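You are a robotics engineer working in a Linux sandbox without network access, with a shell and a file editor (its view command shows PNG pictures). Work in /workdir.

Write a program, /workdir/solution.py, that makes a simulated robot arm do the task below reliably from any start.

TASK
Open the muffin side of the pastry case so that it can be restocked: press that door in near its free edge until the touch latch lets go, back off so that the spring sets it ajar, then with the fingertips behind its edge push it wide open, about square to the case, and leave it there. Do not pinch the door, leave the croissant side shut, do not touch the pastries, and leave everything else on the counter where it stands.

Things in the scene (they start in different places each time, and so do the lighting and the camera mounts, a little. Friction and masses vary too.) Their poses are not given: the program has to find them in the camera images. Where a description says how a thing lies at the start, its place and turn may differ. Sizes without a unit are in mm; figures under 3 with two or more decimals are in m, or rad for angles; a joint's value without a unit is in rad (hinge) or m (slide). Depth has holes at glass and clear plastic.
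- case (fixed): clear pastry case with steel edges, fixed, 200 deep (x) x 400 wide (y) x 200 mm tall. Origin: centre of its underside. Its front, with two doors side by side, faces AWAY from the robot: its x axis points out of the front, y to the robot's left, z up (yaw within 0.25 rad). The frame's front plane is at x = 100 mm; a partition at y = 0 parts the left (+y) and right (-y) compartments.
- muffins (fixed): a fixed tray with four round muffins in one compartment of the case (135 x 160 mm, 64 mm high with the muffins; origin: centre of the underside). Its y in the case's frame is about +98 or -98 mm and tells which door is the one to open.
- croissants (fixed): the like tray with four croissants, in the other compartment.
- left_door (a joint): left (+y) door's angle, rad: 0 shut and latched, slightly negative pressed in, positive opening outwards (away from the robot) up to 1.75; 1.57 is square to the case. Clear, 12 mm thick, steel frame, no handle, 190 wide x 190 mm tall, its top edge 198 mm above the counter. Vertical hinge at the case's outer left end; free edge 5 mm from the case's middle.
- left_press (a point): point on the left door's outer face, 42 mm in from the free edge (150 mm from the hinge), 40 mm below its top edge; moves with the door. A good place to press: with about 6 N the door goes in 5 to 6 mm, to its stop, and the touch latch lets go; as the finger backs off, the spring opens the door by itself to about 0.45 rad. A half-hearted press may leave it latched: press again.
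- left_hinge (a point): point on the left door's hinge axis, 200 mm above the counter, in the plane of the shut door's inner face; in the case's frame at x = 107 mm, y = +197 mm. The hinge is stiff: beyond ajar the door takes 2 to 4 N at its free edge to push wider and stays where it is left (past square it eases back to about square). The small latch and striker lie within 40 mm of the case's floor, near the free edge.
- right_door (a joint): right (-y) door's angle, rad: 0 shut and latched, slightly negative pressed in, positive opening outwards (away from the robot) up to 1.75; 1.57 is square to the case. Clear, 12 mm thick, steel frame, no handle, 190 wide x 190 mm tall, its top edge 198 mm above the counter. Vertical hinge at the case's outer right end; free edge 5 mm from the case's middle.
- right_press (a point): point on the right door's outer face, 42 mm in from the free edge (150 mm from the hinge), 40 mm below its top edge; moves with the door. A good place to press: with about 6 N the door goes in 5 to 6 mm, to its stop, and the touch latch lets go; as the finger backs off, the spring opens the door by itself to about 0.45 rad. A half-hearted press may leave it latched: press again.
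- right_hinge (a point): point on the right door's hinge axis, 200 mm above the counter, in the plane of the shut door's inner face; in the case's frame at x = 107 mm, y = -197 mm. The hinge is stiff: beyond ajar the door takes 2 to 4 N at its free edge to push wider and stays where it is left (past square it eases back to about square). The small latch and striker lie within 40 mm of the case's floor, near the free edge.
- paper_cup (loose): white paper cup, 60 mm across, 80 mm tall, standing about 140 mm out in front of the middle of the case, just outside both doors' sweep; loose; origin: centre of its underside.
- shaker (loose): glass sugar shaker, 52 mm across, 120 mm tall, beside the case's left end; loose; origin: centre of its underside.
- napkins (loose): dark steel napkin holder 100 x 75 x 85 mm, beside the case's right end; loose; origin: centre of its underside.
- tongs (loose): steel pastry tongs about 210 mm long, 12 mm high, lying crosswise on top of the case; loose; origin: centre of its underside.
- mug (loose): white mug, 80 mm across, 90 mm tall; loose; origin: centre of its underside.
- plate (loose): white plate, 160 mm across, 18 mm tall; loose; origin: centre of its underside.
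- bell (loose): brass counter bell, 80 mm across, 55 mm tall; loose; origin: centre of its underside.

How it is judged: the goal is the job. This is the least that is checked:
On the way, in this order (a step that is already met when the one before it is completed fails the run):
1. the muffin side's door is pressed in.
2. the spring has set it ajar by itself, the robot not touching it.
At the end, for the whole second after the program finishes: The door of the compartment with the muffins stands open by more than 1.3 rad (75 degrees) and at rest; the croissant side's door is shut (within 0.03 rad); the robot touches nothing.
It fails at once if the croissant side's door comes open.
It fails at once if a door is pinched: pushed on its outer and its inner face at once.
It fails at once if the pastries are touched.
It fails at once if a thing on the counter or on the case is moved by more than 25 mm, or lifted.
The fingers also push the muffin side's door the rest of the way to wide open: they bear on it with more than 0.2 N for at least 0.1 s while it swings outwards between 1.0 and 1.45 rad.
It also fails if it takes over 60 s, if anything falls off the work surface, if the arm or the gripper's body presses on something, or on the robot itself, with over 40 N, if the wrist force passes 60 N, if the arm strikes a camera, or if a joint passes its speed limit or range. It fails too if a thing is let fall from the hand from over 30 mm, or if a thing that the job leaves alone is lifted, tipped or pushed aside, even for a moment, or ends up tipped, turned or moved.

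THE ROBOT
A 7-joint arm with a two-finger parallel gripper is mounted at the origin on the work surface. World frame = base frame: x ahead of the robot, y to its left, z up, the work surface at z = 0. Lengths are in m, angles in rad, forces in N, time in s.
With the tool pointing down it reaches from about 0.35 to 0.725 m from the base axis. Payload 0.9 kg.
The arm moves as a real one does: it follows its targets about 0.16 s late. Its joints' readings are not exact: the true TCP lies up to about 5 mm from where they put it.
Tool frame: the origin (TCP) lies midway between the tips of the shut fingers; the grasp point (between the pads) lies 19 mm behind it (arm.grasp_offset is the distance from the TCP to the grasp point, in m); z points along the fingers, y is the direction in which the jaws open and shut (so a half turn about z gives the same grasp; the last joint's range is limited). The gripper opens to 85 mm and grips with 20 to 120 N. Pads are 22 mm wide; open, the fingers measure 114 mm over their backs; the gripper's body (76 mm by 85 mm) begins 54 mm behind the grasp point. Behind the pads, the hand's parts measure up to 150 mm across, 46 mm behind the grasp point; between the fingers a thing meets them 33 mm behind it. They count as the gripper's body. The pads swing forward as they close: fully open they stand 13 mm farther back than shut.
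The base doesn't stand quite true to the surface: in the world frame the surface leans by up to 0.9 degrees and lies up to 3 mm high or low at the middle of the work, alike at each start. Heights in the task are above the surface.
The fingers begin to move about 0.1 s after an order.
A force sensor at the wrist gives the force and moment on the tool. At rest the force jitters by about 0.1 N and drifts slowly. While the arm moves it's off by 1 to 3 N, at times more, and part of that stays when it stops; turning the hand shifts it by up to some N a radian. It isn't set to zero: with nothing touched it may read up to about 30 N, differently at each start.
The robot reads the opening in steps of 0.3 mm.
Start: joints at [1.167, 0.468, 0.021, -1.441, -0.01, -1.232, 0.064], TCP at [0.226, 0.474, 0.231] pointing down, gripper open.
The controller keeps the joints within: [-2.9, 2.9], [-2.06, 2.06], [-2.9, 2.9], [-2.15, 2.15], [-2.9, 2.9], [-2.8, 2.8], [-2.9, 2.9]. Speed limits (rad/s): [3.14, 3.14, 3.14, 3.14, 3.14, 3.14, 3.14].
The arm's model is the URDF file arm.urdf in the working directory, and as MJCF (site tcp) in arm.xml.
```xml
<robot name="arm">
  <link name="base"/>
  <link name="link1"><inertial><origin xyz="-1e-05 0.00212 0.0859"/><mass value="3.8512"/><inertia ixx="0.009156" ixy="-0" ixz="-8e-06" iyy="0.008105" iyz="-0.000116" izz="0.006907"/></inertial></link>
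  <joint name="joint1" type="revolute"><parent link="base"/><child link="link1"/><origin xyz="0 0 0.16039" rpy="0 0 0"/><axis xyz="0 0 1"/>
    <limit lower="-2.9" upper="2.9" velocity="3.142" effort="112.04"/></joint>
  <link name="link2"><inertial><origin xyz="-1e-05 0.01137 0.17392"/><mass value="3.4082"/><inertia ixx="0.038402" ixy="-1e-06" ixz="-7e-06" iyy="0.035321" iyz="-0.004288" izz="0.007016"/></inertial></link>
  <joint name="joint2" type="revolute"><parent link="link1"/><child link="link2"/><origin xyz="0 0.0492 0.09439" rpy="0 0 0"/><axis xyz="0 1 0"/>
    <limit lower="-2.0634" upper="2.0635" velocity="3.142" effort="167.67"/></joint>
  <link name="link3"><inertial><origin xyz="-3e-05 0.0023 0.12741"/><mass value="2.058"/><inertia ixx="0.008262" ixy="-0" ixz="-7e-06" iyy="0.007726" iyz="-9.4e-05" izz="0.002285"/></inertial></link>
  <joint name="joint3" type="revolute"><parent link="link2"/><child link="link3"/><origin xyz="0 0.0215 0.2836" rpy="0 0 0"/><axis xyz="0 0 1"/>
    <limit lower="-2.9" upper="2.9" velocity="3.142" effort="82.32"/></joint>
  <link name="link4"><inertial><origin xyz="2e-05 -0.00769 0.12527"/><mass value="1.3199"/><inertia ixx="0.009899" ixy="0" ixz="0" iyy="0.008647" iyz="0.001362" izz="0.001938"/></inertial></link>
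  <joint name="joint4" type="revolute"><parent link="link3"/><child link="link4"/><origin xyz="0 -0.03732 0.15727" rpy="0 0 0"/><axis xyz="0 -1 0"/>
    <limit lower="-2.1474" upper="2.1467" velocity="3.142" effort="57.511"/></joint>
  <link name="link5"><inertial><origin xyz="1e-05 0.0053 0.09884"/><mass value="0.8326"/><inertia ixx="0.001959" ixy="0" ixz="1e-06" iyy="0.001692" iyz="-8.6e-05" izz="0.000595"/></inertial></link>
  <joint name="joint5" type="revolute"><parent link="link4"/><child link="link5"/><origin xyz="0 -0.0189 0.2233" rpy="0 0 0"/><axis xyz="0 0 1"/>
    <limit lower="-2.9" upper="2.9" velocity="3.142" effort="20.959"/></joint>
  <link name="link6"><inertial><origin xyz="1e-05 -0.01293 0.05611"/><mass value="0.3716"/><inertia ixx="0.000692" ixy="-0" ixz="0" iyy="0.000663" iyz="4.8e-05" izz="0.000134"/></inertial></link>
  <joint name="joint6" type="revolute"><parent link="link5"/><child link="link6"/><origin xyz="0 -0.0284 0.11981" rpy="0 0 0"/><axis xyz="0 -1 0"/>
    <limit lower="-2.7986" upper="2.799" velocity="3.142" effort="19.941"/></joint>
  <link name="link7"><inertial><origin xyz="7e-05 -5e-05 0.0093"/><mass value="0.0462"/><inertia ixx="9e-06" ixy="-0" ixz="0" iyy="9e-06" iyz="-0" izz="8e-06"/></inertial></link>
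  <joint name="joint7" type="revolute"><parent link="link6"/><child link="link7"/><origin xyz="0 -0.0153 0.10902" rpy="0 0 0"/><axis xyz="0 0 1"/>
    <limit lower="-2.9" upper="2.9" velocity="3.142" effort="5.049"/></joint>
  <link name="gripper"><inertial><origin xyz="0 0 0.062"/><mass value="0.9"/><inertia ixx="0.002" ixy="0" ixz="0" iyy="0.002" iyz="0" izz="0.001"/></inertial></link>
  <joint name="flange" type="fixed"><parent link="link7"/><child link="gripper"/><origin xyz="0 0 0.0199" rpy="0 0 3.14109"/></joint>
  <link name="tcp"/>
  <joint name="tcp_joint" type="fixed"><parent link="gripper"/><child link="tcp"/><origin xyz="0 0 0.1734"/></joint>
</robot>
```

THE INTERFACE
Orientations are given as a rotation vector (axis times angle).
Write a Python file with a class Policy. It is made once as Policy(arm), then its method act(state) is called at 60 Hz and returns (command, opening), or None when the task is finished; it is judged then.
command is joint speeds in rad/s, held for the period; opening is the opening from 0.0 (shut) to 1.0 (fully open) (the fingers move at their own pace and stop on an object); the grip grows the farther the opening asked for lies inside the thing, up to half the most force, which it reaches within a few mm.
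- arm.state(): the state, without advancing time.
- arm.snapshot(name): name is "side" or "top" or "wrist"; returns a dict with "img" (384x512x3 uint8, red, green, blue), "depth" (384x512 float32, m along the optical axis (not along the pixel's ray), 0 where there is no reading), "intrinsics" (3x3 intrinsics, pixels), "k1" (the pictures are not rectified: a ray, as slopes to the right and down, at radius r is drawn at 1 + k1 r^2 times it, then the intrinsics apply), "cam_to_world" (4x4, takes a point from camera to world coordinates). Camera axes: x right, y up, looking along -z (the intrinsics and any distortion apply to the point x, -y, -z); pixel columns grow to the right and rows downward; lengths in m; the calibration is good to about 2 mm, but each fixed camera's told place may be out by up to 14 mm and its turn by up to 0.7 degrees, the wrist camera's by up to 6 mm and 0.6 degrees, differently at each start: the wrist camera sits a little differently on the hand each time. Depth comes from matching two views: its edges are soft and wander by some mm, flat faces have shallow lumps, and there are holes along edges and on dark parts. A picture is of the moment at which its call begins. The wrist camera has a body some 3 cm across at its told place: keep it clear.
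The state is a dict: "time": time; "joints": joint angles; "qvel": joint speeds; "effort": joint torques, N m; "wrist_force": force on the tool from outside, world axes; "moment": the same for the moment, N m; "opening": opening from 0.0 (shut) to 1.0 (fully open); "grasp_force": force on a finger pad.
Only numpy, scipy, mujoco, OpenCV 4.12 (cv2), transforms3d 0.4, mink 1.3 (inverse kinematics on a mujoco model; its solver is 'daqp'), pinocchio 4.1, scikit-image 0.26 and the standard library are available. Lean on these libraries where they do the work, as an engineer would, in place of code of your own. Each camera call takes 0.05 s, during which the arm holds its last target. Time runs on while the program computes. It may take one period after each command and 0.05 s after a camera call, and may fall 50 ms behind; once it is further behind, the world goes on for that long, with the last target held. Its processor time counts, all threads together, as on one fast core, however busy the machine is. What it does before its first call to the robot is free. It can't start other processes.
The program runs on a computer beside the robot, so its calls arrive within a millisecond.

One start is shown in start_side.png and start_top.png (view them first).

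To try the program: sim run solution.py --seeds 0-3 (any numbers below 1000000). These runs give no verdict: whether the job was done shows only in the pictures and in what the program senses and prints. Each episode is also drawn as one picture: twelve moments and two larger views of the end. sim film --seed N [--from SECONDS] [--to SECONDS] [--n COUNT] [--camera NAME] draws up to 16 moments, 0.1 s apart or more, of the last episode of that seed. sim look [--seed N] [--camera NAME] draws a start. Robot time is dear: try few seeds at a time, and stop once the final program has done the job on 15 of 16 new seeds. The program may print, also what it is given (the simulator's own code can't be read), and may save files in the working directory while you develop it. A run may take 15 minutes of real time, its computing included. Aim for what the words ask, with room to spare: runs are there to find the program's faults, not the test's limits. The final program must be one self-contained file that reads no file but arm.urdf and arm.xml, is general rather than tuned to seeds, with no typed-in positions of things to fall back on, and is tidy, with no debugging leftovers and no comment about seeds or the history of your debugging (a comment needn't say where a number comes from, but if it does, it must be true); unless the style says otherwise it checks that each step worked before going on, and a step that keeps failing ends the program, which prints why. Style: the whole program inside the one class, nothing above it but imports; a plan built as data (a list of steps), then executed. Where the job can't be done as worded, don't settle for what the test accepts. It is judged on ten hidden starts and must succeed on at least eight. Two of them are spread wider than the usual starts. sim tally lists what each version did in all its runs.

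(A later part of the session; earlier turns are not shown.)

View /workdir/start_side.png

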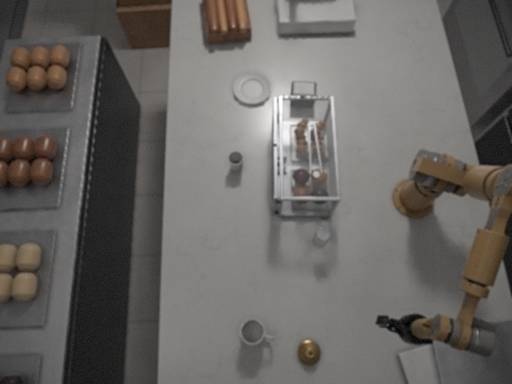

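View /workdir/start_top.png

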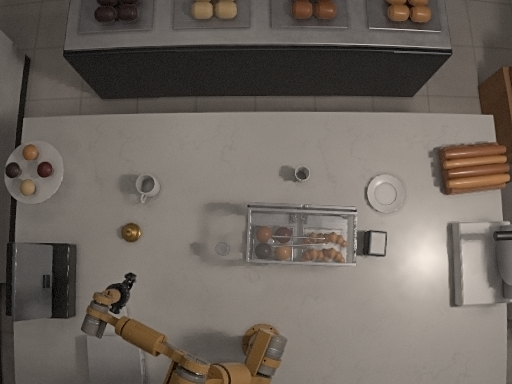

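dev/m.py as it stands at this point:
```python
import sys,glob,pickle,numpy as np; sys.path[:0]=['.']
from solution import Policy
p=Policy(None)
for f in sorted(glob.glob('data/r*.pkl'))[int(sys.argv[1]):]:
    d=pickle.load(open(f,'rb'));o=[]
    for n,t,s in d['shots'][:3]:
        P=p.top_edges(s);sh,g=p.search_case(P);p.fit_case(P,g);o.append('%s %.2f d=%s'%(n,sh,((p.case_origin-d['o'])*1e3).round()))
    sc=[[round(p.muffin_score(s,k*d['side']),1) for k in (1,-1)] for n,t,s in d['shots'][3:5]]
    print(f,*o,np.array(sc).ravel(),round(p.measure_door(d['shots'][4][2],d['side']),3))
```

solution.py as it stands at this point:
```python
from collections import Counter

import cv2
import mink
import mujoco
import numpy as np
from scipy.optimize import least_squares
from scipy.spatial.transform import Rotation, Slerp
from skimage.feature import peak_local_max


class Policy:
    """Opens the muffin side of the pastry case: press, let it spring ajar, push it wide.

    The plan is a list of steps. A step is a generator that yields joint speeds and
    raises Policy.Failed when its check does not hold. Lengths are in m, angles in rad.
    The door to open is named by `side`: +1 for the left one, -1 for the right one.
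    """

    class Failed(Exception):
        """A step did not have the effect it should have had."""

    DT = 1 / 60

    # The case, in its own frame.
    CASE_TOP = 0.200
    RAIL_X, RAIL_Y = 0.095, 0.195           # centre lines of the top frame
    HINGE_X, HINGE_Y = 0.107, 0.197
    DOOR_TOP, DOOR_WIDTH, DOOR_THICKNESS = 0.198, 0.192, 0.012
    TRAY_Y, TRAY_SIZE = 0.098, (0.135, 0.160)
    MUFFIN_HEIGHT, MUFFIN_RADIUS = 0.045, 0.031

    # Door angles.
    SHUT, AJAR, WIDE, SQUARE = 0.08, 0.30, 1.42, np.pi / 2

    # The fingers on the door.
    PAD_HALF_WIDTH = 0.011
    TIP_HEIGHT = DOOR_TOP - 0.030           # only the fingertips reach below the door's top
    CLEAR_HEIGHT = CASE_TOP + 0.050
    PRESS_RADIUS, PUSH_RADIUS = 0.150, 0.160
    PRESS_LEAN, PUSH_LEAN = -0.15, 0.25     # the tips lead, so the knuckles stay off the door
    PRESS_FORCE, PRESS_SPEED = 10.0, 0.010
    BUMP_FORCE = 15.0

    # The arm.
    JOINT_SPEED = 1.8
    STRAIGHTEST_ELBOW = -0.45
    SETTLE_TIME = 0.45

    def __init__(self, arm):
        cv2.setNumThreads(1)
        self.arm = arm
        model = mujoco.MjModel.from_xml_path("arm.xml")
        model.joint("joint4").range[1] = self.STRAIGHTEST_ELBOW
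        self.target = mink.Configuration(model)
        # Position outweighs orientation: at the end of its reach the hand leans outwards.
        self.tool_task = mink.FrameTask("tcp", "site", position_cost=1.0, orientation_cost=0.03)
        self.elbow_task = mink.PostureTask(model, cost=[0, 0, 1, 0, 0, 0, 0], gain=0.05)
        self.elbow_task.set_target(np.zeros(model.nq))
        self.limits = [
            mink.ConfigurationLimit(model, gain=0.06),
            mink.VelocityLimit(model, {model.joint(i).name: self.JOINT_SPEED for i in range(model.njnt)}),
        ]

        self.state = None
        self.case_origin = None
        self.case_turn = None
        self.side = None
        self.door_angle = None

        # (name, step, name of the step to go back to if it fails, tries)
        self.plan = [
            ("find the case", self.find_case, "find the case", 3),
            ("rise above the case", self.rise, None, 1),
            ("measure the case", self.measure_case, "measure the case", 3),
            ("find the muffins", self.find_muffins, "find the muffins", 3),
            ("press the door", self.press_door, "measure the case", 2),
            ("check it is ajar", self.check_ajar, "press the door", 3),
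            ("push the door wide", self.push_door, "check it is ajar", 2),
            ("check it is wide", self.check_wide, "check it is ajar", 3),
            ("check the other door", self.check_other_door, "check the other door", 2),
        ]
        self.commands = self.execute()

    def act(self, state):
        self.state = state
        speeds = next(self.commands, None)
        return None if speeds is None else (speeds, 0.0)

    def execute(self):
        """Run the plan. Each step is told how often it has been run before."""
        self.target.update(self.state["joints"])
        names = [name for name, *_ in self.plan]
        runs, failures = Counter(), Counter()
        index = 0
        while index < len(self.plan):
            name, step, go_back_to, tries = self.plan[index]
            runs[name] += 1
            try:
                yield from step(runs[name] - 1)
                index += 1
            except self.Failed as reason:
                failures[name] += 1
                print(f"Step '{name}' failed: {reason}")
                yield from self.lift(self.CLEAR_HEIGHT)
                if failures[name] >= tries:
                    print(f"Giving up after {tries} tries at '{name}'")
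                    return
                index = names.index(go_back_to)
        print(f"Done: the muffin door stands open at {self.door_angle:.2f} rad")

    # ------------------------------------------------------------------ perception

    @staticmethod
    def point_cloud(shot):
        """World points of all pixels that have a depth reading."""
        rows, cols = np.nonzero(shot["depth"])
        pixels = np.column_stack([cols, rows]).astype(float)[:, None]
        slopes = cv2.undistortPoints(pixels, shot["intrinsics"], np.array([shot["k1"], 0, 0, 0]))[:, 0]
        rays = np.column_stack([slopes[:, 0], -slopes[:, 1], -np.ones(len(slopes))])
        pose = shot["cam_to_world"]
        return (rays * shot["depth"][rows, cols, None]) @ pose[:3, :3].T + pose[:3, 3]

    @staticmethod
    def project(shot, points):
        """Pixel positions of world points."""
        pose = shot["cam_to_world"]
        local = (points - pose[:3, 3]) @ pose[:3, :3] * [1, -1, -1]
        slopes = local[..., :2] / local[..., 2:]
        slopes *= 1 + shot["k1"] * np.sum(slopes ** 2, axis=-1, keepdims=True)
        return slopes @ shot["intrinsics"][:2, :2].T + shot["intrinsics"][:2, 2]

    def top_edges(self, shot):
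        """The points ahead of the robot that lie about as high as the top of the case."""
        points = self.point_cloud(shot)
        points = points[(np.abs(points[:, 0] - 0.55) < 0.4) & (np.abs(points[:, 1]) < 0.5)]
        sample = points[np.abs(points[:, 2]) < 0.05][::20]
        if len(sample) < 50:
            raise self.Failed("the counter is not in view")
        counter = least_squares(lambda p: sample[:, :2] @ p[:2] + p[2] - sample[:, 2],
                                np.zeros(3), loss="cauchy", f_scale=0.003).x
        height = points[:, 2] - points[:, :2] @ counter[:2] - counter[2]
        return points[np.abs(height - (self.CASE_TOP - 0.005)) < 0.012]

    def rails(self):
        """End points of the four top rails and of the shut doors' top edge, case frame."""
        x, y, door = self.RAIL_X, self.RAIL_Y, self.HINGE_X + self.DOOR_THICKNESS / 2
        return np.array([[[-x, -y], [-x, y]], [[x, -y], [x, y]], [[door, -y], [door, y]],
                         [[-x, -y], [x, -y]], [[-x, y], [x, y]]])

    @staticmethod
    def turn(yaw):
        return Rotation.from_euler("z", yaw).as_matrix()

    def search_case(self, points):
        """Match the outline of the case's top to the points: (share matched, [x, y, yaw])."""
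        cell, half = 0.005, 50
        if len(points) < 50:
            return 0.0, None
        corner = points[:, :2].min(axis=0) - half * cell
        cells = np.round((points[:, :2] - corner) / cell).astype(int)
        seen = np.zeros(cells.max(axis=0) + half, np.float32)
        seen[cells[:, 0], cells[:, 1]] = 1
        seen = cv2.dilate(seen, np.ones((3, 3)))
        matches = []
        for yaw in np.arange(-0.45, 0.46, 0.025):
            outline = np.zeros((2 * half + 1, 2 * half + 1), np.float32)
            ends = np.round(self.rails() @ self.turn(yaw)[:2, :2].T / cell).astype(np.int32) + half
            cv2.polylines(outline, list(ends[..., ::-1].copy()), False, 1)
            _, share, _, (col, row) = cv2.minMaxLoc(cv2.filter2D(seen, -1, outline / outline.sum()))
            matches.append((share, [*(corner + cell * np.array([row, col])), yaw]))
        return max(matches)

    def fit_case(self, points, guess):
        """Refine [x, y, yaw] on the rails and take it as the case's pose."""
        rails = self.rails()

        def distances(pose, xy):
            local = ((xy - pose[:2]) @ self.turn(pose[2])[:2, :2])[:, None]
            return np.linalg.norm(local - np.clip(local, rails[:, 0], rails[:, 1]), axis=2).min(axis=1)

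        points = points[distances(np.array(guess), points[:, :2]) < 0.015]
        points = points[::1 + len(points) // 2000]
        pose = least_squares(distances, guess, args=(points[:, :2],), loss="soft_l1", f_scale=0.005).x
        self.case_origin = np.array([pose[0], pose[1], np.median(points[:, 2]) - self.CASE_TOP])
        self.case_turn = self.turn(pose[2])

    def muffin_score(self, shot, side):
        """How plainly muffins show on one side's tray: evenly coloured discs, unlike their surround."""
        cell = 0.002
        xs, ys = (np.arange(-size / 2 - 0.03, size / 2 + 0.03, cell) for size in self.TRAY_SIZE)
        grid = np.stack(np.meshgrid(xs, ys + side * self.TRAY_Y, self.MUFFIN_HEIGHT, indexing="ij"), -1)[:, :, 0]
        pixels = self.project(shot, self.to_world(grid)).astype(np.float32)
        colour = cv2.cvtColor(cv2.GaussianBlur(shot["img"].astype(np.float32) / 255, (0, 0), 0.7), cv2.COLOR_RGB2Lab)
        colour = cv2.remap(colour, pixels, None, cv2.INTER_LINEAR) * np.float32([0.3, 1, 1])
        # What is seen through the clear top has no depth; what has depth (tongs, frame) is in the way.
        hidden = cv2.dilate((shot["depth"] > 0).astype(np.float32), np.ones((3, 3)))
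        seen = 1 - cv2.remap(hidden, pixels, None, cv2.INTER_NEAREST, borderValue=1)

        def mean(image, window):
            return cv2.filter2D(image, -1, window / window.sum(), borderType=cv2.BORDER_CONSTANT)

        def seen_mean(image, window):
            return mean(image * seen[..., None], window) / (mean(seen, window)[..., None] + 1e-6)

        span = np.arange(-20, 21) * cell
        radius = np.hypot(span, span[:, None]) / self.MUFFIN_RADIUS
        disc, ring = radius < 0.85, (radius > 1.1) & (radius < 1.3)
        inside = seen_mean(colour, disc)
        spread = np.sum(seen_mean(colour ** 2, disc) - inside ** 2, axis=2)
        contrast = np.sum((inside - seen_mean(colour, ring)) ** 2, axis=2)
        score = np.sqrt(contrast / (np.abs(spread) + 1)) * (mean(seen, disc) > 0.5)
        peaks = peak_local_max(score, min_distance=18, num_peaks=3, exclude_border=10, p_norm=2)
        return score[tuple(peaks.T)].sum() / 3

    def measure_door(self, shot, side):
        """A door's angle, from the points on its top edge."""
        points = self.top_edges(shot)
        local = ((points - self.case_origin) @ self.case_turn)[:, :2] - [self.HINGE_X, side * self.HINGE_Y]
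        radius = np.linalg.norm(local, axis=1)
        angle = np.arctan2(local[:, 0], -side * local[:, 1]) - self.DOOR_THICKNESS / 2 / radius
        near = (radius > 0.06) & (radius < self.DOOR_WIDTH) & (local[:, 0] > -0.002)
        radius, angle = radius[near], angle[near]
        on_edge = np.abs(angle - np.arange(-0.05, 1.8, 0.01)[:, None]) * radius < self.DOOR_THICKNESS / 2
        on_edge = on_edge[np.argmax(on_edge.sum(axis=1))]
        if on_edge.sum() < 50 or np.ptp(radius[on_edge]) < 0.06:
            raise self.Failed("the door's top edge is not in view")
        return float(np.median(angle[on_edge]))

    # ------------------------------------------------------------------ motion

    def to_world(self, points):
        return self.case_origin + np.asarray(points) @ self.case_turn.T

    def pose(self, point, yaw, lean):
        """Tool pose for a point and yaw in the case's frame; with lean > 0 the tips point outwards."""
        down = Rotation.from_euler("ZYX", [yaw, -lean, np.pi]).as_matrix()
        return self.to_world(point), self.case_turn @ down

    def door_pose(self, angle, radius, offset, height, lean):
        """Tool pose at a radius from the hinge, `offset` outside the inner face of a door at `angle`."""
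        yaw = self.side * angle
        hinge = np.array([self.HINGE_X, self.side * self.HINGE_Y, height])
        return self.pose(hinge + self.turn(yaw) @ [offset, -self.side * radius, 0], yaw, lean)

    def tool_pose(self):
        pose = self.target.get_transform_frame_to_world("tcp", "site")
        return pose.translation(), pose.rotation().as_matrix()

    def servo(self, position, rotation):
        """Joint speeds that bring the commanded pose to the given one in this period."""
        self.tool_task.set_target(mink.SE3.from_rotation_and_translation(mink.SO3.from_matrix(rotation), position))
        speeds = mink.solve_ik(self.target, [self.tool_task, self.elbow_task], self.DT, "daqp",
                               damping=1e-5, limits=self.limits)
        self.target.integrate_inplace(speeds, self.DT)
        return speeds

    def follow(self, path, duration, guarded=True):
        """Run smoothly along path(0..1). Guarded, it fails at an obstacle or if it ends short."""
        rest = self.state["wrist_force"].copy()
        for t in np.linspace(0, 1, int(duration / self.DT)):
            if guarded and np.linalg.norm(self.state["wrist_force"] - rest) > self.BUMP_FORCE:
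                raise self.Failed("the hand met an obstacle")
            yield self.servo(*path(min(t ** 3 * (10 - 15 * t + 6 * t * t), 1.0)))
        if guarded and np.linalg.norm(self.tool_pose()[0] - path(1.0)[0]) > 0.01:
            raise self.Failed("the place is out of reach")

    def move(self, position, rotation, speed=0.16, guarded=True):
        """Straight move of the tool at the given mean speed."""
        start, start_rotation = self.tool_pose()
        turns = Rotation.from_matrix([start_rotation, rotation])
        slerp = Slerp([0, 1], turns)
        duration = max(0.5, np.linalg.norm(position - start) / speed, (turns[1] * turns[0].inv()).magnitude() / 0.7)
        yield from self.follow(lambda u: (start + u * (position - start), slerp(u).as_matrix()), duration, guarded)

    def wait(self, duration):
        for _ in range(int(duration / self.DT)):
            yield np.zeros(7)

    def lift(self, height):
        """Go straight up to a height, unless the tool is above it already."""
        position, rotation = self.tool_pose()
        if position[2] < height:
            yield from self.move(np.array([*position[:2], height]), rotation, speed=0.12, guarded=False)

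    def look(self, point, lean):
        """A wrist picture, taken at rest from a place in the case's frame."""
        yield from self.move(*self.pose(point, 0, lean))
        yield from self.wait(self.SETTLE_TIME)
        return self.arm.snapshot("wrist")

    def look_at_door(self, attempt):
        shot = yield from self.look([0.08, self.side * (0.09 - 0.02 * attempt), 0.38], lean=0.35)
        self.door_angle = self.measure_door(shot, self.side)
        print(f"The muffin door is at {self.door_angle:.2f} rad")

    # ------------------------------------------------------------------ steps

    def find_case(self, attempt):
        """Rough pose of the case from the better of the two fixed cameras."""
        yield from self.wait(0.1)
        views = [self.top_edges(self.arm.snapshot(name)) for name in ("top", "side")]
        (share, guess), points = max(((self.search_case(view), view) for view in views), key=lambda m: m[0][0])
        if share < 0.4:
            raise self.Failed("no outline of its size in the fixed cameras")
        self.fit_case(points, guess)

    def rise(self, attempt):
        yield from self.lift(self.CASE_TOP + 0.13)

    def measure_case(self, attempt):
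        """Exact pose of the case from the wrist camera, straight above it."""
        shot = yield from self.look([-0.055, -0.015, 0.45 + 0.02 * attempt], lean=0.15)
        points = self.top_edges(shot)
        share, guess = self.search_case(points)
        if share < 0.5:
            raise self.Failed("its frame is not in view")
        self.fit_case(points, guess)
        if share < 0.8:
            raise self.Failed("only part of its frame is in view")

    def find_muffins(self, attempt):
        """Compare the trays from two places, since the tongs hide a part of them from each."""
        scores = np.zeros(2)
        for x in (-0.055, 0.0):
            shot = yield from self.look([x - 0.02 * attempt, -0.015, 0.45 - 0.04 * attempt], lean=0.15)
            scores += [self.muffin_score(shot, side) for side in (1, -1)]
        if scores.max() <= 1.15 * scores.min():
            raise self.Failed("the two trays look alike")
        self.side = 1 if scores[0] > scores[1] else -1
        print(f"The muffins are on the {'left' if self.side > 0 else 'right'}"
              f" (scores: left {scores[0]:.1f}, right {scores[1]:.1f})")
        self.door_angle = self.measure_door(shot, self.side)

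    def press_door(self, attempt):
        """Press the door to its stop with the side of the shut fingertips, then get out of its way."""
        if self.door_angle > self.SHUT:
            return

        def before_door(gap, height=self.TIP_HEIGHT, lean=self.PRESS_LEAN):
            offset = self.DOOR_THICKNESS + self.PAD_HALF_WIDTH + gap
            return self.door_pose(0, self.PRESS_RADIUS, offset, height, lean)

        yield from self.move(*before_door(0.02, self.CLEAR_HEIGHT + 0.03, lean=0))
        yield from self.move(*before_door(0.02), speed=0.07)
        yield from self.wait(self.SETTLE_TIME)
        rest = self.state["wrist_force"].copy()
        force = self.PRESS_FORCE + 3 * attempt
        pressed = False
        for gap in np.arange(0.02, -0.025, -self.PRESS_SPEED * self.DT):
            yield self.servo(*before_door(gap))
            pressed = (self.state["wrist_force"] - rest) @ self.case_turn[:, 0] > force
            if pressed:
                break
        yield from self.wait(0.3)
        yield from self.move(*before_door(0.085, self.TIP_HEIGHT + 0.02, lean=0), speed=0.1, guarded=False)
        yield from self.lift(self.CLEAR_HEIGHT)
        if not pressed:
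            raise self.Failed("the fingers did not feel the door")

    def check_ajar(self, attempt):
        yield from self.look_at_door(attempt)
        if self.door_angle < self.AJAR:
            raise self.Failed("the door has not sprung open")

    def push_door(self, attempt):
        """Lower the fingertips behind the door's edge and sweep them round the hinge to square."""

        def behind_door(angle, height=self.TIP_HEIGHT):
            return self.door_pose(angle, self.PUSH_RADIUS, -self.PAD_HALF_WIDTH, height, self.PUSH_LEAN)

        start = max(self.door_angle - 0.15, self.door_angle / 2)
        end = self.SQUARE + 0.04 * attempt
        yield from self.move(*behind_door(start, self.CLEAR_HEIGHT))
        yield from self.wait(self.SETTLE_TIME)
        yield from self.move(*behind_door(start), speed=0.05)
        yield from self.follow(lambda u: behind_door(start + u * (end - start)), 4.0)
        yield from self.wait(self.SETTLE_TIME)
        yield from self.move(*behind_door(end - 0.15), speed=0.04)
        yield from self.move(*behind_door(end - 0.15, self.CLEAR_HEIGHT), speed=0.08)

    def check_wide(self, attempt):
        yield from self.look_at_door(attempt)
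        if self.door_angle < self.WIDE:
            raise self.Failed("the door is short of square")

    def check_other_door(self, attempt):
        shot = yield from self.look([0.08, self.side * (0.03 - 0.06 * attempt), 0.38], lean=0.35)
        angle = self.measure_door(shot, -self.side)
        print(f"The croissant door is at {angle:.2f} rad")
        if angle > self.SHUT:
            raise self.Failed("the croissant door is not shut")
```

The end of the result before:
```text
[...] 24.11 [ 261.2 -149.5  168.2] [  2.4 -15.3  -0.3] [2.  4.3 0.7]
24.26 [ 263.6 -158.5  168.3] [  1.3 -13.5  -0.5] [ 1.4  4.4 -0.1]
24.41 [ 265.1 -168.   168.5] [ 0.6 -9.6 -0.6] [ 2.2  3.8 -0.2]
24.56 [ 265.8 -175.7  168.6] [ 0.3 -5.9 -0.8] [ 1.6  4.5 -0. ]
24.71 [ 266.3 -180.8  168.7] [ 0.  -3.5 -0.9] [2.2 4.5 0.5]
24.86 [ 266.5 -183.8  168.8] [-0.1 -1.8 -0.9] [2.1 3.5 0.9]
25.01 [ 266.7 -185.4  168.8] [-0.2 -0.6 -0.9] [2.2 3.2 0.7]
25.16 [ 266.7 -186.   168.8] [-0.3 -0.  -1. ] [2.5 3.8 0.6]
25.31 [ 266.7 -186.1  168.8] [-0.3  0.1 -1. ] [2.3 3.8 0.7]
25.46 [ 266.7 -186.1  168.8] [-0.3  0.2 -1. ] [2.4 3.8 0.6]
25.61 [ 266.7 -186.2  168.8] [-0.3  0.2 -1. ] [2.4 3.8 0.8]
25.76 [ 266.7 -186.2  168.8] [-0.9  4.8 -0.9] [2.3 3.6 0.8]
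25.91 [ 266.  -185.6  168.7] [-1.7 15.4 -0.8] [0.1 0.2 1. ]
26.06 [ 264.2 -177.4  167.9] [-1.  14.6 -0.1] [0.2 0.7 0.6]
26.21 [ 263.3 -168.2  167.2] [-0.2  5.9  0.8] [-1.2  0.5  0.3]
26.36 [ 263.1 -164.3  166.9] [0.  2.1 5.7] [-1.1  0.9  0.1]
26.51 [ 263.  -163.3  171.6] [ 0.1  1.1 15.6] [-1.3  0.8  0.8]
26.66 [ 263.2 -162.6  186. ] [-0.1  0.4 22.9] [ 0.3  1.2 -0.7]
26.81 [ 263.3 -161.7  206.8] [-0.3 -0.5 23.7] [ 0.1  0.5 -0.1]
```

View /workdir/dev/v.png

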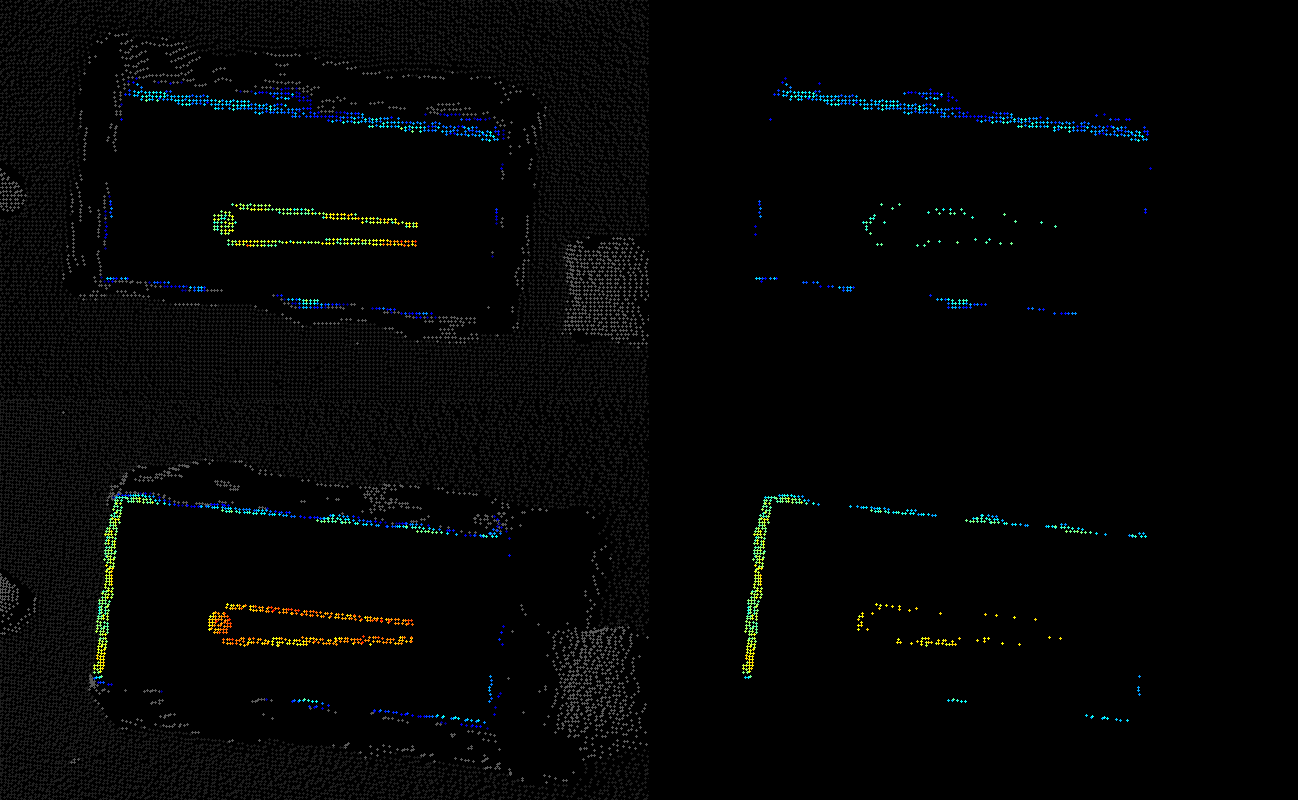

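```bash
cd /workdir; python3 - <<'E'
s=open('solution.py').read()
def rep(a,b):
    global s
    assert s.count(a)==1,a
    s=s.replace(a,b)
rep('''    def top_edges(self, shot):
        """The points ahead of the robot that lie about as high as the top of the case."""''','''    def top_edges(self, shot, below=0.017):
        """The points ahead of the robot as high as the top of the case, or up to `below` lower."""''')
rep("return points[np.abs(height - (self.CASE_TOP - 0.005)) < 0.012]","return points[(height > self.CASE_TOP - below) & (height < self.CASE_TOP + 0.007)]")
rep('''        views = [self.top_edges(self.arm.snapshot(name)) for name in ("top", "side")]''','''        # From far off the thin rails blur into what is behind them and read too low.
        views = [self.top_edges(self.arm.snapshot(name), below=0.06) for name in ("top", "side")]''')
rep("*before_door(0.085, self.TIP_HEIGHT + 0.02, lean=0), speed=0.1,","*before_door(0.10, self.DOOR_TOP + 0.01, lean=0), speed=0.11,")
rep("1.15 * scores.min()","1.25 * scores.min()")
rep("        self.elbow_task = mink","        # Holding joint 3 at zero keeps the elbow up, clear of the case.\n        self.elbow_task = mink")
rep('''        if share < 0.5:
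            raise self.Failed("its frame is not in view")
        self.fit_case(points, guess)
''','''        if share < 0.5:
            raise self.Failed("its frame is not in view")
        self.fit_case(points, guess)        # even a partial fit aims the next try better
''')
rep("    SHUT, AJAR, WIDE, SQUARE = 0.08, 0.30, 1.42, np.pi / 2","    SHUT, AJAR, WIDE, SQUARE = 0.08, 0.30, 1.42, np.pi / 2")
rep('''    def look_at_door(self, attempt):
''','''    def look_at_door(self, attempt):
        """Measure the muffin door's angle from above."""
''')
rep('''            self.door_angle > self.SHUT:''' if False else '''        if self.door_angle > self.SHUT:
            return
''','''        if self.door_angle > self.SHUT:     # already unlatched, and in the fingers' way
            return
''')
rep("Giving up after {tries} tries at '{name}'","Giving up: '{name}' failed {tries} time(s)")
open('solution.py','w').write(s)
E
sed -i 's/P=p.top_edges(s);/P=p.top_edges(s,.017 if n=="wrist" else .06);/' dev/m.py; python3 dev/m.py 0; python3 dev/reach.py | grep -E "press|push" | cut -c1-70 | tail -8; cat solution.py
```

```text
data/r004.pkl top 0.98 d=[11.  6.  5.] side 0.88 d=[ -4.   8. -18.] wrist 1.00 d=[0. 0. 0.] [3.6 2.1 3.6 2.5] -0.004
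data/r005.pkl top 0.93 d=[-10.  25. -18.] side 0.96 d=[ -3.  -4. -18.] wrist 1.00 d=[0. 0. 0.] [3.3 2.  3.3 1.6] -0.004
data/r006.pkl top 0.92 d=[18.  9.  7.] side 0.89 d=[ 22.  18. -10.] wrist 1.00 d=[0. 0. 0.] [4.3 1.6 4.2 2. ] -0.007
data/r007.pkl top 0.91 d=[  3. -11.   4.] side 0.81 d=[ 4.  4. -3.] wrist 1.00 d=[0. 0. 0.] [4.2 1.7 4.1 1.8] -0.004
data/r008.pkl top 0.82 d=[ -7.  12. -17.] side 0.91 d=[-8.  1. -5.] wrist 1.00 d=[0. 0. 0.] [4.4 1.9 4.3 1.4] -0.01
data/r009.pkl top 0.90 d=[ -4.  10. -24.] side 0.78 d=[ -6.  11. -14.] wrist 1.00 d=[0. 0. 0.] [4.8 1.4 4.7 1.8] -0.004
data/r010.pkl top 0.89 d=[ 2. -1.  1.] side 0.83 d=[  7.  16. -19.] wrist 1.00 d=[0. 0. 0.] [3.8 1.6 4.  1.7] -0.004
data/r011.pkl top 0.88 d=[10.  1. -5.] side 0.84 d=[  2.  10. -11.] wrist 1.00 d=[0. 0. 0.] [4.4 1.1 4.  2.3] -0.01
from collections import Counter

import cv2
import mink
import mujoco
import numpy as np
from scipy.optimize import least_squares
from scipy.spatial.transform import Rotation, Slerp
from skimage.feature import peak_local_max


class Policy:
    """Opens the muffin side of the pastry case: press, let it spring ajar, push it wide.

    The plan is a list of steps. A step is a generator that yields joint speeds and
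    raises Policy.Failed when its check does not hold. Lengths are in m, angles in rad.
    The door to open is named by `side`: +1 for the left one, -1 for the right one.
    """

    class Failed(Exception):
        """A step did not have the effect it should have had."""

    DT = 1 / 60

    # The case, in its own frame.
    CASE_TOP = 0.200
    RAIL_X, RAIL_Y = 0.095, 0.195           # centre lines of the top frame
    HINGE_X, HINGE_Y = 0.107, 0.197
    DOOR_TOP, DOOR_WIDTH, DOOR_THICKNESS = 0.198, 0.192, 0.012
    TRAY_Y, TRAY_SIZE = 0.098, (0.135, 0.160)
    MUFFIN_HEIGHT, MUFFIN_RADIUS = 0.045, 0.031

    # Door angles.
    SHUT, AJAR, WIDE, SQUARE = 0.08, 0.30, 1.42, np.pi / 2

    # The fingers on the door.
    PAD_HALF_WIDTH = 0.011
    TIP_HEIGHT = DOOR_TOP - 0.030           # only the fingertips reach below the door's top
    CLEAR_HEIGHT = CASE_TOP + 0.050
    PRESS_RADIUS, PUSH_RADIUS = 0.150, 0.160
    PRESS_LEAN, PUSH_LEAN = -0.15, 0.25     # the tips lead, so the knuckles stay off the door
    PRESS_FORCE, PRESS_SPEED = 10.0, 0.010
    BUMP_FORCE = 15.0

    # The arm.
    JOINT_SPEED = 1.8
    STRAIGHTEST_ELBOW = -0.45
    SETTLE_TIME = 0.45

    def __init__(self, arm):
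        cv2.setNumThreads(1)
        self.arm = arm
        model = mujoco.MjModel.from_xml_path("arm.xml")
        model.joint("joint4").range[1] = self.STRAIGHTEST_ELBOW
        self.target = mink.Configuration(model)
        # Position outweighs orientation: at the end of its reach the hand leans outwards.
        self.tool_task = mink.FrameTask("tcp", "site", position_cost=1.0, orientation_cost=0.03)
        # Holding joint 3 at zero keeps the elbow up, clear of the case.
        self.elbow_task = mink.PostureTask(model, cost=[0, 0, 1, 0, 0, 0, 0], gain=0.05)
        self.elbow_task.set_target(np.zeros(model.nq))
        self.limits = [
            mink.ConfigurationLimit(model, gain=0.06),
            mink.VelocityLimit(model, {model.joint(i).name: self.JOINT_SPEED for i in range(model.njnt)}),
        ]

        self.state = None
        self.case_origin = None
        self.case_turn = None
        self.side = None
        self.door_angle = None

        # (name, step, name of the step to go back to if it fails, tries)
        self.plan = [
            ("find the case", self.find_case, "find the case", 3),
            ("rise above the case", self.rise, None, 1),
            ("measure the case", self.measure_case, "measure the case", 3),
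            ("find the muffins", self.find_muffins, "find the muffins", 3),
            ("press the door", self.press_door, "measure the case", 2),
            ("check it is ajar", self.check_ajar, "press the door", 3),
            ("push the door wide", self.push_door, "check it is ajar", 2),
            ("check it is wide", self.check_wide, "check it is ajar", 3),
            ("check the other door", self.check_other_door, "check the other door", 2),
        ]
        self.commands = self.execute()

    def act(self, state):
        self.state = state
        speeds = next(self.commands, None)
        return None if speeds is None else (speeds, 0.0)

    def execute(self):
        """Run the plan. Each step is told how often it has been run before."""
        self.target.update(self.state["joints"])
        names = [name for name, *_ in self.plan]
        runs, failures = Counter(), Counter()
        index = 0
        while index < len(self.plan):
            name, step, go_back_to, tries = self.plan[index]
            runs[name] += 1
            try:
                yield from step(runs[name] - 1)
                index += 1
            except self.Failed as reason:
                failures[name] += 1
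                print(f"Step '{name}' failed: {reason}")
                yield from self.lift(self.CLEAR_HEIGHT)
                if failures[name] >= tries:
                    print(f"Giving up: '{name}' failed {tries} time(s)")
                    return
                index = names.index(go_back_to)
        print(f"Done: the muffin door stands open at {self.door_angle:.2f} rad")

    # ------------------------------------------------------------------ perception

    @staticmethod
    def point_cloud(shot):
        """World points of all pixels that have a depth reading."""
        rows, cols = np.nonzero(shot["depth"])
        pixels = np.column_stack([cols, rows]).astype(float)[:, None]
        slopes = cv2.undistortPoints(pixels, shot["intrinsics"], np.array([shot["k1"], 0, 0, 0]))[:, 0]
        rays = np.column_stack([slopes[:, 0], -slopes[:, 1], -np.ones(len(slopes))])
        pose = shot["cam_to_world"]
        return (rays * shot["depth"][rows, cols, None]) @ pose[:3, :3].T + pose[:3, 3]

    @staticmethod
    def project(shot, points):
        """Pixel positions of world points."""
        pose = shot["cam_to_world"]
        local = (points - pose[:3, 3]) @ pose[:3, :3] * [1, -1, -1]
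        slopes = local[..., :2] / local[..., 2:]
        slopes *= 1 + shot["k1"] * np.sum(slopes ** 2, axis=-1, keepdims=True)
        return slopes @ shot["intrinsics"][:2, :2].T + shot["intrinsics"][:2, 2]

    def top_edges(self, shot, below=0.017):
        """The points ahead of the robot as high as the top of the case, or up to `below` lower."""
        points = self.point_cloud(shot)
        points = points[(np.abs(points[:, 0] - 0.55) < 0.4) & (np.abs(points[:, 1]) < 0.5)]
        sample = points[np.abs(points[:, 2]) < 0.05][::20]
        if len(sample) < 50:
            raise self.Failed("the counter is not in view")
        counter = least_squares(lambda p: sample[:, :2] @ p[:2] + p[2] - sample[:, 2],
                                np.zeros(3), loss="cauchy", f_scale=0.003).x
        height = points[:, 2] - points[:, :2] @ counter[:2] - counter[2]
        return points[(height > self.CASE_TOP - below) & (height < self.CASE_TOP + 0.007)]

    def rails(self):
        """End points of the four top rails and of the shut doors' top edge, case frame."""
        x, y, door = self.RAIL_X, self.RAIL_Y, self.HINGE_X + self.DOOR_THICKNESS / 2
        return np.array([[[-x, -y], [-x, y]], [[x, -y], [x, y]], [[door, -y], [door, y]],
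                         [[-x, -y], [x, -y]], [[-x, y], [x, y]]])

    @staticmethod
    def turn(yaw):
        return Rotation.from_euler("z", yaw).as_matrix()

    def search_case(self, points):
        """Match the outline of the case's top to the points: (share matched, [x, y, yaw])."""
        cell, half = 0.005, 50
        if len(points) < 50:
            return 0.0, None
        corner = points[:, :2].min(axis=0) - half * cell
        cells = np.round((points[:, :2] - corner) / cell).astype(int)
        seen = np.zeros(cells.max(axis=0) + half, np.float32)
        seen[cells[:, 0], cells[:, 1]] = 1
        seen = cv2.dilate(seen, np.ones((3, 3)))
        matches = []
        for yaw in np.arange(-0.45, 0.46, 0.025):
            outline = np.zeros((2 * half + 1, 2 * half + 1), np.float32)
            ends = np.round(self.rails() @ self.turn(yaw)[:2, :2].T / cell).astype(np.int32) + half
            cv2.polylines(outline, list(ends[..., ::-1].copy()), False, 1)
            _, share, _, (col, row) = cv2.minMaxLoc(cv2.filter2D(seen, -1, outline / outline.sum()))
            matches.append((share, [*(corner + cell * np.array([row, col])), yaw]))
        return max(matches)

    def fit_case(self, points, guess):
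        """Refine [x, y, yaw] on the rails and take it as the case's pose."""
        rails = self.rails()

        def distances(pose, xy):
            local = ((xy - pose[:2]) @ self.turn(pose[2])[:2, :2])[:, None]
            return np.linalg.norm(local - np.clip(local, rails[:, 0], rails[:, 1]), axis=2).min(axis=1)

        points = points[distances(np.array(guess), points[:, :2]) < 0.015]
        points = points[::1 + len(points) // 2000]
        pose = least_squares(distances, guess, args=(points[:, :2],), loss="soft_l1", f_scale=0.005).x
        self.case_origin = np.array([pose[0], pose[1], np.median(points[:, 2]) - self.CASE_TOP])
        self.case_turn = self.turn(pose[2])

    def muffin_score(self, shot, side):
        """How plainly muffins show on one side's tray: evenly coloured discs, unlike their surround."""
        cell = 0.002
        xs, ys = (np.arange(-size / 2 - 0.03, size / 2 + 0.03, cell) for size in self.TRAY_SIZE)
        grid = np.stack(np.meshgrid(xs, ys + side * self.TRAY_Y, self.MUFFIN_HEIGHT, indexing="ij"), -1)[:, :, 0]
        pixels = self.project(shot, self.to_world(grid)).astype(np.float32)
        colour = cv2.cvtColor(cv2.GaussianBlur(shot["img"].astype(np.float32) / 255, (0, 0), 0.7), cv2.COLOR_RGB2Lab)
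        colour = cv2.remap(colour, pixels, None, cv2.INTER_LINEAR) * np.float32([0.3, 1, 1])
        # What is seen through the clear top has no depth; what has depth (tongs, frame) is in the way.
        hidden = cv2.dilate((shot["depth"] > 0).astype(np.float32), np.ones((3, 3)))
        seen = 1 - cv2.remap(hidden, pixels, None, cv2.INTER_NEAREST, borderValue=1)

        def mean(image, window):
            return cv2.filter2D(image, -1, window / window.sum(), borderType=cv2.BORDER_CONSTANT)

        def seen_mean(image, window):
            return mean(image * seen[..., None], window) / (mean(seen, window)[..., None] + 1e-6)

        span = np.arange(-20, 21) * cell
        radius = np.hypot(span, span[:, None]) / self.MUFFIN_RADIUS
        disc, ring = radius < 0.85, (radius > 1.1) & (radius < 1.3)
        inside = seen_mean(colour, disc)
        spread = np.sum(seen_mean(colour ** 2, disc) - inside ** 2, axis=2)
        contrast = np.sum((inside - seen_mean(colour, ring)) ** 2, axis=2)
        score = np.sqrt(contrast / (np.abs(spread) + 1)) * (mean(seen, disc) > 0.5)
        peaks = peak_local_max(score, min_distance=18, num_peaks=3, exclude_border=10, p_norm=2)
        return score[tuple(peaks.T)].sum() / 3

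    def measure_door(self, shot, side):
        """A door's angle, from the points on its top edge."""
        points = self.top_edges(shot)
        local = ((points - self.case_origin) @ self.case_turn)[:, :2] - [self.HINGE_X, side * self.HINGE_Y]
        radius = np.linalg.norm(local, axis=1)
        angle = np.arctan2(local[:, 0], -side * local[:, 1]) - self.DOOR_THICKNESS / 2 / radius
        near = (radius > 0.06) & (radius < self.DOOR_WIDTH) & (local[:, 0] > -0.002)
        radius, angle = radius[near], angle[near]
        on_edge = np.abs(angle - np.arange(-0.05, 1.8, 0.01)[:, None]) * radius < self.DOOR_THICKNESS / 2
        on_edge = on_edge[np.argmax(on_edge.sum(axis=1))]
        if on_edge.sum() < 50 or np.ptp(radius[on_edge]) < 0.06:
            raise self.Failed("the door's top edge is not in view")
        return float(np.median(angle[on_edge]))

    # ------------------------------------------------------------------ motion

    def to_world(self, points):
        return self.case_origin + np.asarray(points) @ self.case_turn.T

    def pose(self, point, yaw, lean):
        """Tool pose for a point and yaw in the case's frame; with lean > 0 the tips point outwards."""
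        down = Rotation.from_euler("ZYX", [yaw, -lean, np.pi]).as_matrix()
        return self.to_world(point), self.case_turn @ down

    def door_pose(self, angle, radius, offset, height, lean):
        """Tool pose at a radius from the hinge, `offset` outside the inner face of a door at `angle`."""
        yaw = self.side * angle
        hinge = np.array([self.HINGE_X, self.side * self.HINGE_Y, height])
        return self.pose(hinge + self.turn(yaw) @ [offset, -self.side * radius, 0], yaw, lean)

    def tool_pose(self):
        pose = self.target.get_transform_frame_to_world("tcp", "site")
        return pose.translation(), pose.rotation().as_matrix()

    def servo(self, position, rotation):
        """Joint speeds that bring the commanded pose to the given one in this period."""
        self.tool_task.set_target(mink.SE3.from_rotation_and_translation(mink.SO3.from_matrix(rotation), position))
        speeds = mink.solve_ik(self.target, [self.tool_task, self.elbow_task], self.DT, "daqp",
                               damping=1e-5, limits=self.limits)
        self.target.integrate_inplace(speeds, self.DT)
        return speeds

    def follow(self, path, duration, guarded=True):
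        """Run smoothly along path(0..1). Guarded, it fails at an obstacle or if it ends short."""
        rest = self.state["wrist_force"].copy()
        for t in np.linspace(0, 1, int(duration / self.DT)):
            if guarded and np.linalg.norm(self.state["wrist_force"] - rest) > self.BUMP_FORCE:
                raise self.Failed("the hand met an obstacle")
            yield self.servo(*path(min(t ** 3 * (10 - 15 * t + 6 * t * t), 1.0)))
        if guarded and np.linalg.norm(self.tool_pose()[0] - path(1.0)[0]) > 0.01:
            raise self.Failed("the place is out of reach")

    def move(self, position, rotation, speed=0.16, guarded=True):
        """Straight move of the tool at the given mean speed."""
        start, start_rotation = self.tool_pose()
        turns = Rotation.from_matrix([start_rotation, rotation])
        slerp = Slerp([0, 1], turns)
        duration = max(0.5, np.linalg.norm(position - start) / speed, (turns[1] * turns[0].inv()).magnitude() / 0.7)
        yield from self.follow(lambda u: (start + u * (position - start), slerp(u).as_matrix()), duration, guarded)

    def wait(self, duration):
        for _ in range(int(duration / self.DT)):
            yield np.zeros(7)

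    def lift(self, height):
        """Go straight up to a height, unless the tool is above it already."""
        position, rotation = self.tool_pose()
        if position[2] < height:
            yield from self.move(np.array([*position[:2], height]), rotation, speed=0.12, guarded=False)

    def look(self, point, lean):
        """A wrist picture, taken at rest from a place in the case's frame."""
        yield from self.move(*self.pose(point, 0, lean))
        yield from self.wait(self.SETTLE_TIME)
        return self.arm.snapshot("wrist")

    def look_at_door(self, attempt):
        """Measure the muffin door's angle from above."""
        shot = yield from self.look([0.08, self.side * (0.09 - 0.02 * attempt), 0.38], lean=0.35)
        self.door_angle = self.measure_door(shot, self.side)
        print(f"The muffin door is at {self.door_angle:.2f} rad")

    # ------------------------------------------------------------------ steps

    def find_case(self, attempt):
        """Rough pose of the case from the better of the two fixed cameras."""
        yield from self.wait(0.1)
        # From far off the thin rails blur into what is behind them and read too low.
        views = [self.top_edges(self.arm.snapshot(name), below=0.06) for name in ("top", "side")]
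        (share, guess), points = max(((self.search_case(view), view) for view in views), key=lambda m: m[0][0])
        if share < 0.4:
            raise self.Failed("no outline of its size in the fixed cameras")
        self.fit_case(points, guess)

    def rise(self, attempt):
        yield from self.lift(self.CASE_TOP + 0.13)

    def measure_case(self, attempt):
        """Exact pose of the case from the wrist camera, straight above it."""
        shot = yield from self.look([-0.055, -0.015, 0.45 + 0.02 * attempt], lean=0.15)
        points = self.top_edges(shot)
        share, guess = self.search_case(points)
        if share < 0.5:
            raise self.Failed("its frame is not in view")
        self.fit_case(points, guess)        # even a partial fit aims the next try better
        if share < 0.8:
            raise self.Failed("only part of its frame is in view")

    def find_muffins(self, attempt):
        """Compare the trays from two places, since the tongs hide a part of them from each."""
        scores = np.zeros(2)
        for x in (-0.055, 0.0):
            shot = yield from self.look([x - 0.02 * attempt, -0.015, 0.45 - 0.04 * attempt], lean=0.15)
            scores += [self.muffin_score(shot, side) for side in (1, -1)]
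        if scores.max() <= 1.25 * scores.min():
            raise self.Failed("the two trays look alike")
        self.side = 1 if scores[0] > scores[1] else -1
        print(f"The muffins are on the {'left' if self.side > 0 else 'right'}"
              f" (scores: left {scores[0]:.1f}, right {scores[1]:.1f})")
        self.door_angle = self.measure_door(shot, self.side)

    def press_door(self, attempt):
        """Press the door to its stop with the side of the shut fingertips, then get out of its way."""
        if self.door_angle > self.SHUT:     # already unlatched, and in the fingers' way
            return

        def before_door(gap, height=self.TIP_HEIGHT, lean=self.PRESS_LEAN):
            offset = self.DOOR_THICKNESS + self.PAD_HALF_WIDTH + gap
            return self.door_pose(0, self.PRESS_RADIUS, offset, height, lean)

        yield from self.move(*before_door(0.02, self.CLEAR_HEIGHT + 0.03, lean=0))
        yield from self.move(*before_door(0.02), speed=0.07)
        yield from self.wait(self.SETTLE_TIME)
        rest = self.state["wrist_force"].copy()
        force = self.PRESS_FORCE + 3 * attempt
        pressed = False
        for gap in np.arange(0.02, -0.025, -self.PRESS_SPEED * self.DT):
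            yield self.servo(*before_door(gap))
            pressed = (self.state["wrist_force"] - rest) @ self.case_turn[:, 0] > force
            if pressed:
                break
        yield from self.wait(0.3)
        yield from self.move(*before_door(0.10, self.DOOR_TOP + 0.01, lean=0), speed=0.11, guarded=False)
        yield from self.lift(self.CLEAR_HEIGHT)
        if not pressed:
            raise self.Failed("the fingers did not feel the door")

    def check_ajar(self, attempt):
        yield from self.look_at_door(attempt)
        if self.door_angle < self.AJAR:
            raise self.Failed("the door has not sprung open")

    def push_door(self, attempt):
        """Lower the fingertips behind the door's edge and sweep them round the hinge to square."""

        def behind_door(angle, height=self.TIP_HEIGHT):
            return self.door_pose(angle, self.PUSH_RADIUS, -self.PAD_HALF_WIDTH, height, self.PUSH_LEAN)

        start = max(self.door_angle - 0.15, self.door_angle / 2)
        end = self.SQUARE + 0.04 * attempt
        yield from self.move(*behind_door(start, self.CLEAR_HEIGHT))
        yield from self.wait(self.SETTLE_TIME)
        yield from self.move(*behind_door(start), speed=0.05)
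        yield from self.follow(lambda u: behind_door(start + u * (end - start)), 4.0)
        yield from self.wait(self.SETTLE_TIME)
        yield from self.move(*behind_door(end - 0.15), speed=0.04)
        yield from self.move(*behind_door(end - 0.15, self.CLEAR_HEIGHT), speed=0.08)

    def check_wide(self, attempt):
        yield from self.look_at_door(attempt)
        if self.door_angle < self.WIDE:
            raise self.Failed("the door is short of square")

    def check_other_door(self, attempt):
        shot = yield from self.look([0.08, self.side * (0.03 - 0.06 * attempt), 0.38], lean=0.35)
        angle = self.measure_door(shot, -self.side)
        print(f"The croissant door is at {angle:.2f} rad")
        if angle > self.SHUT:
            raise self.Failed("the croissant door is not shut")
Traceback (most recent call last):
  File "/workdir/dev/reach.py", line 21, in <module>
    for v in g:k+=1
             ^
  File "/workdir/dev/reach.py", line 14, in press
    yield from p.press_door(0)
  File "/workdir/solution.py", line 340, in press_door
    if self.door_angle > self.SHUT:     # already unlatched, and in the fingers' way
       ^^^^^^^^^^^^^^^^^^^^^^^^^^^
TypeError: '>' not supported between instances of 'NoneType' and 'float'
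```

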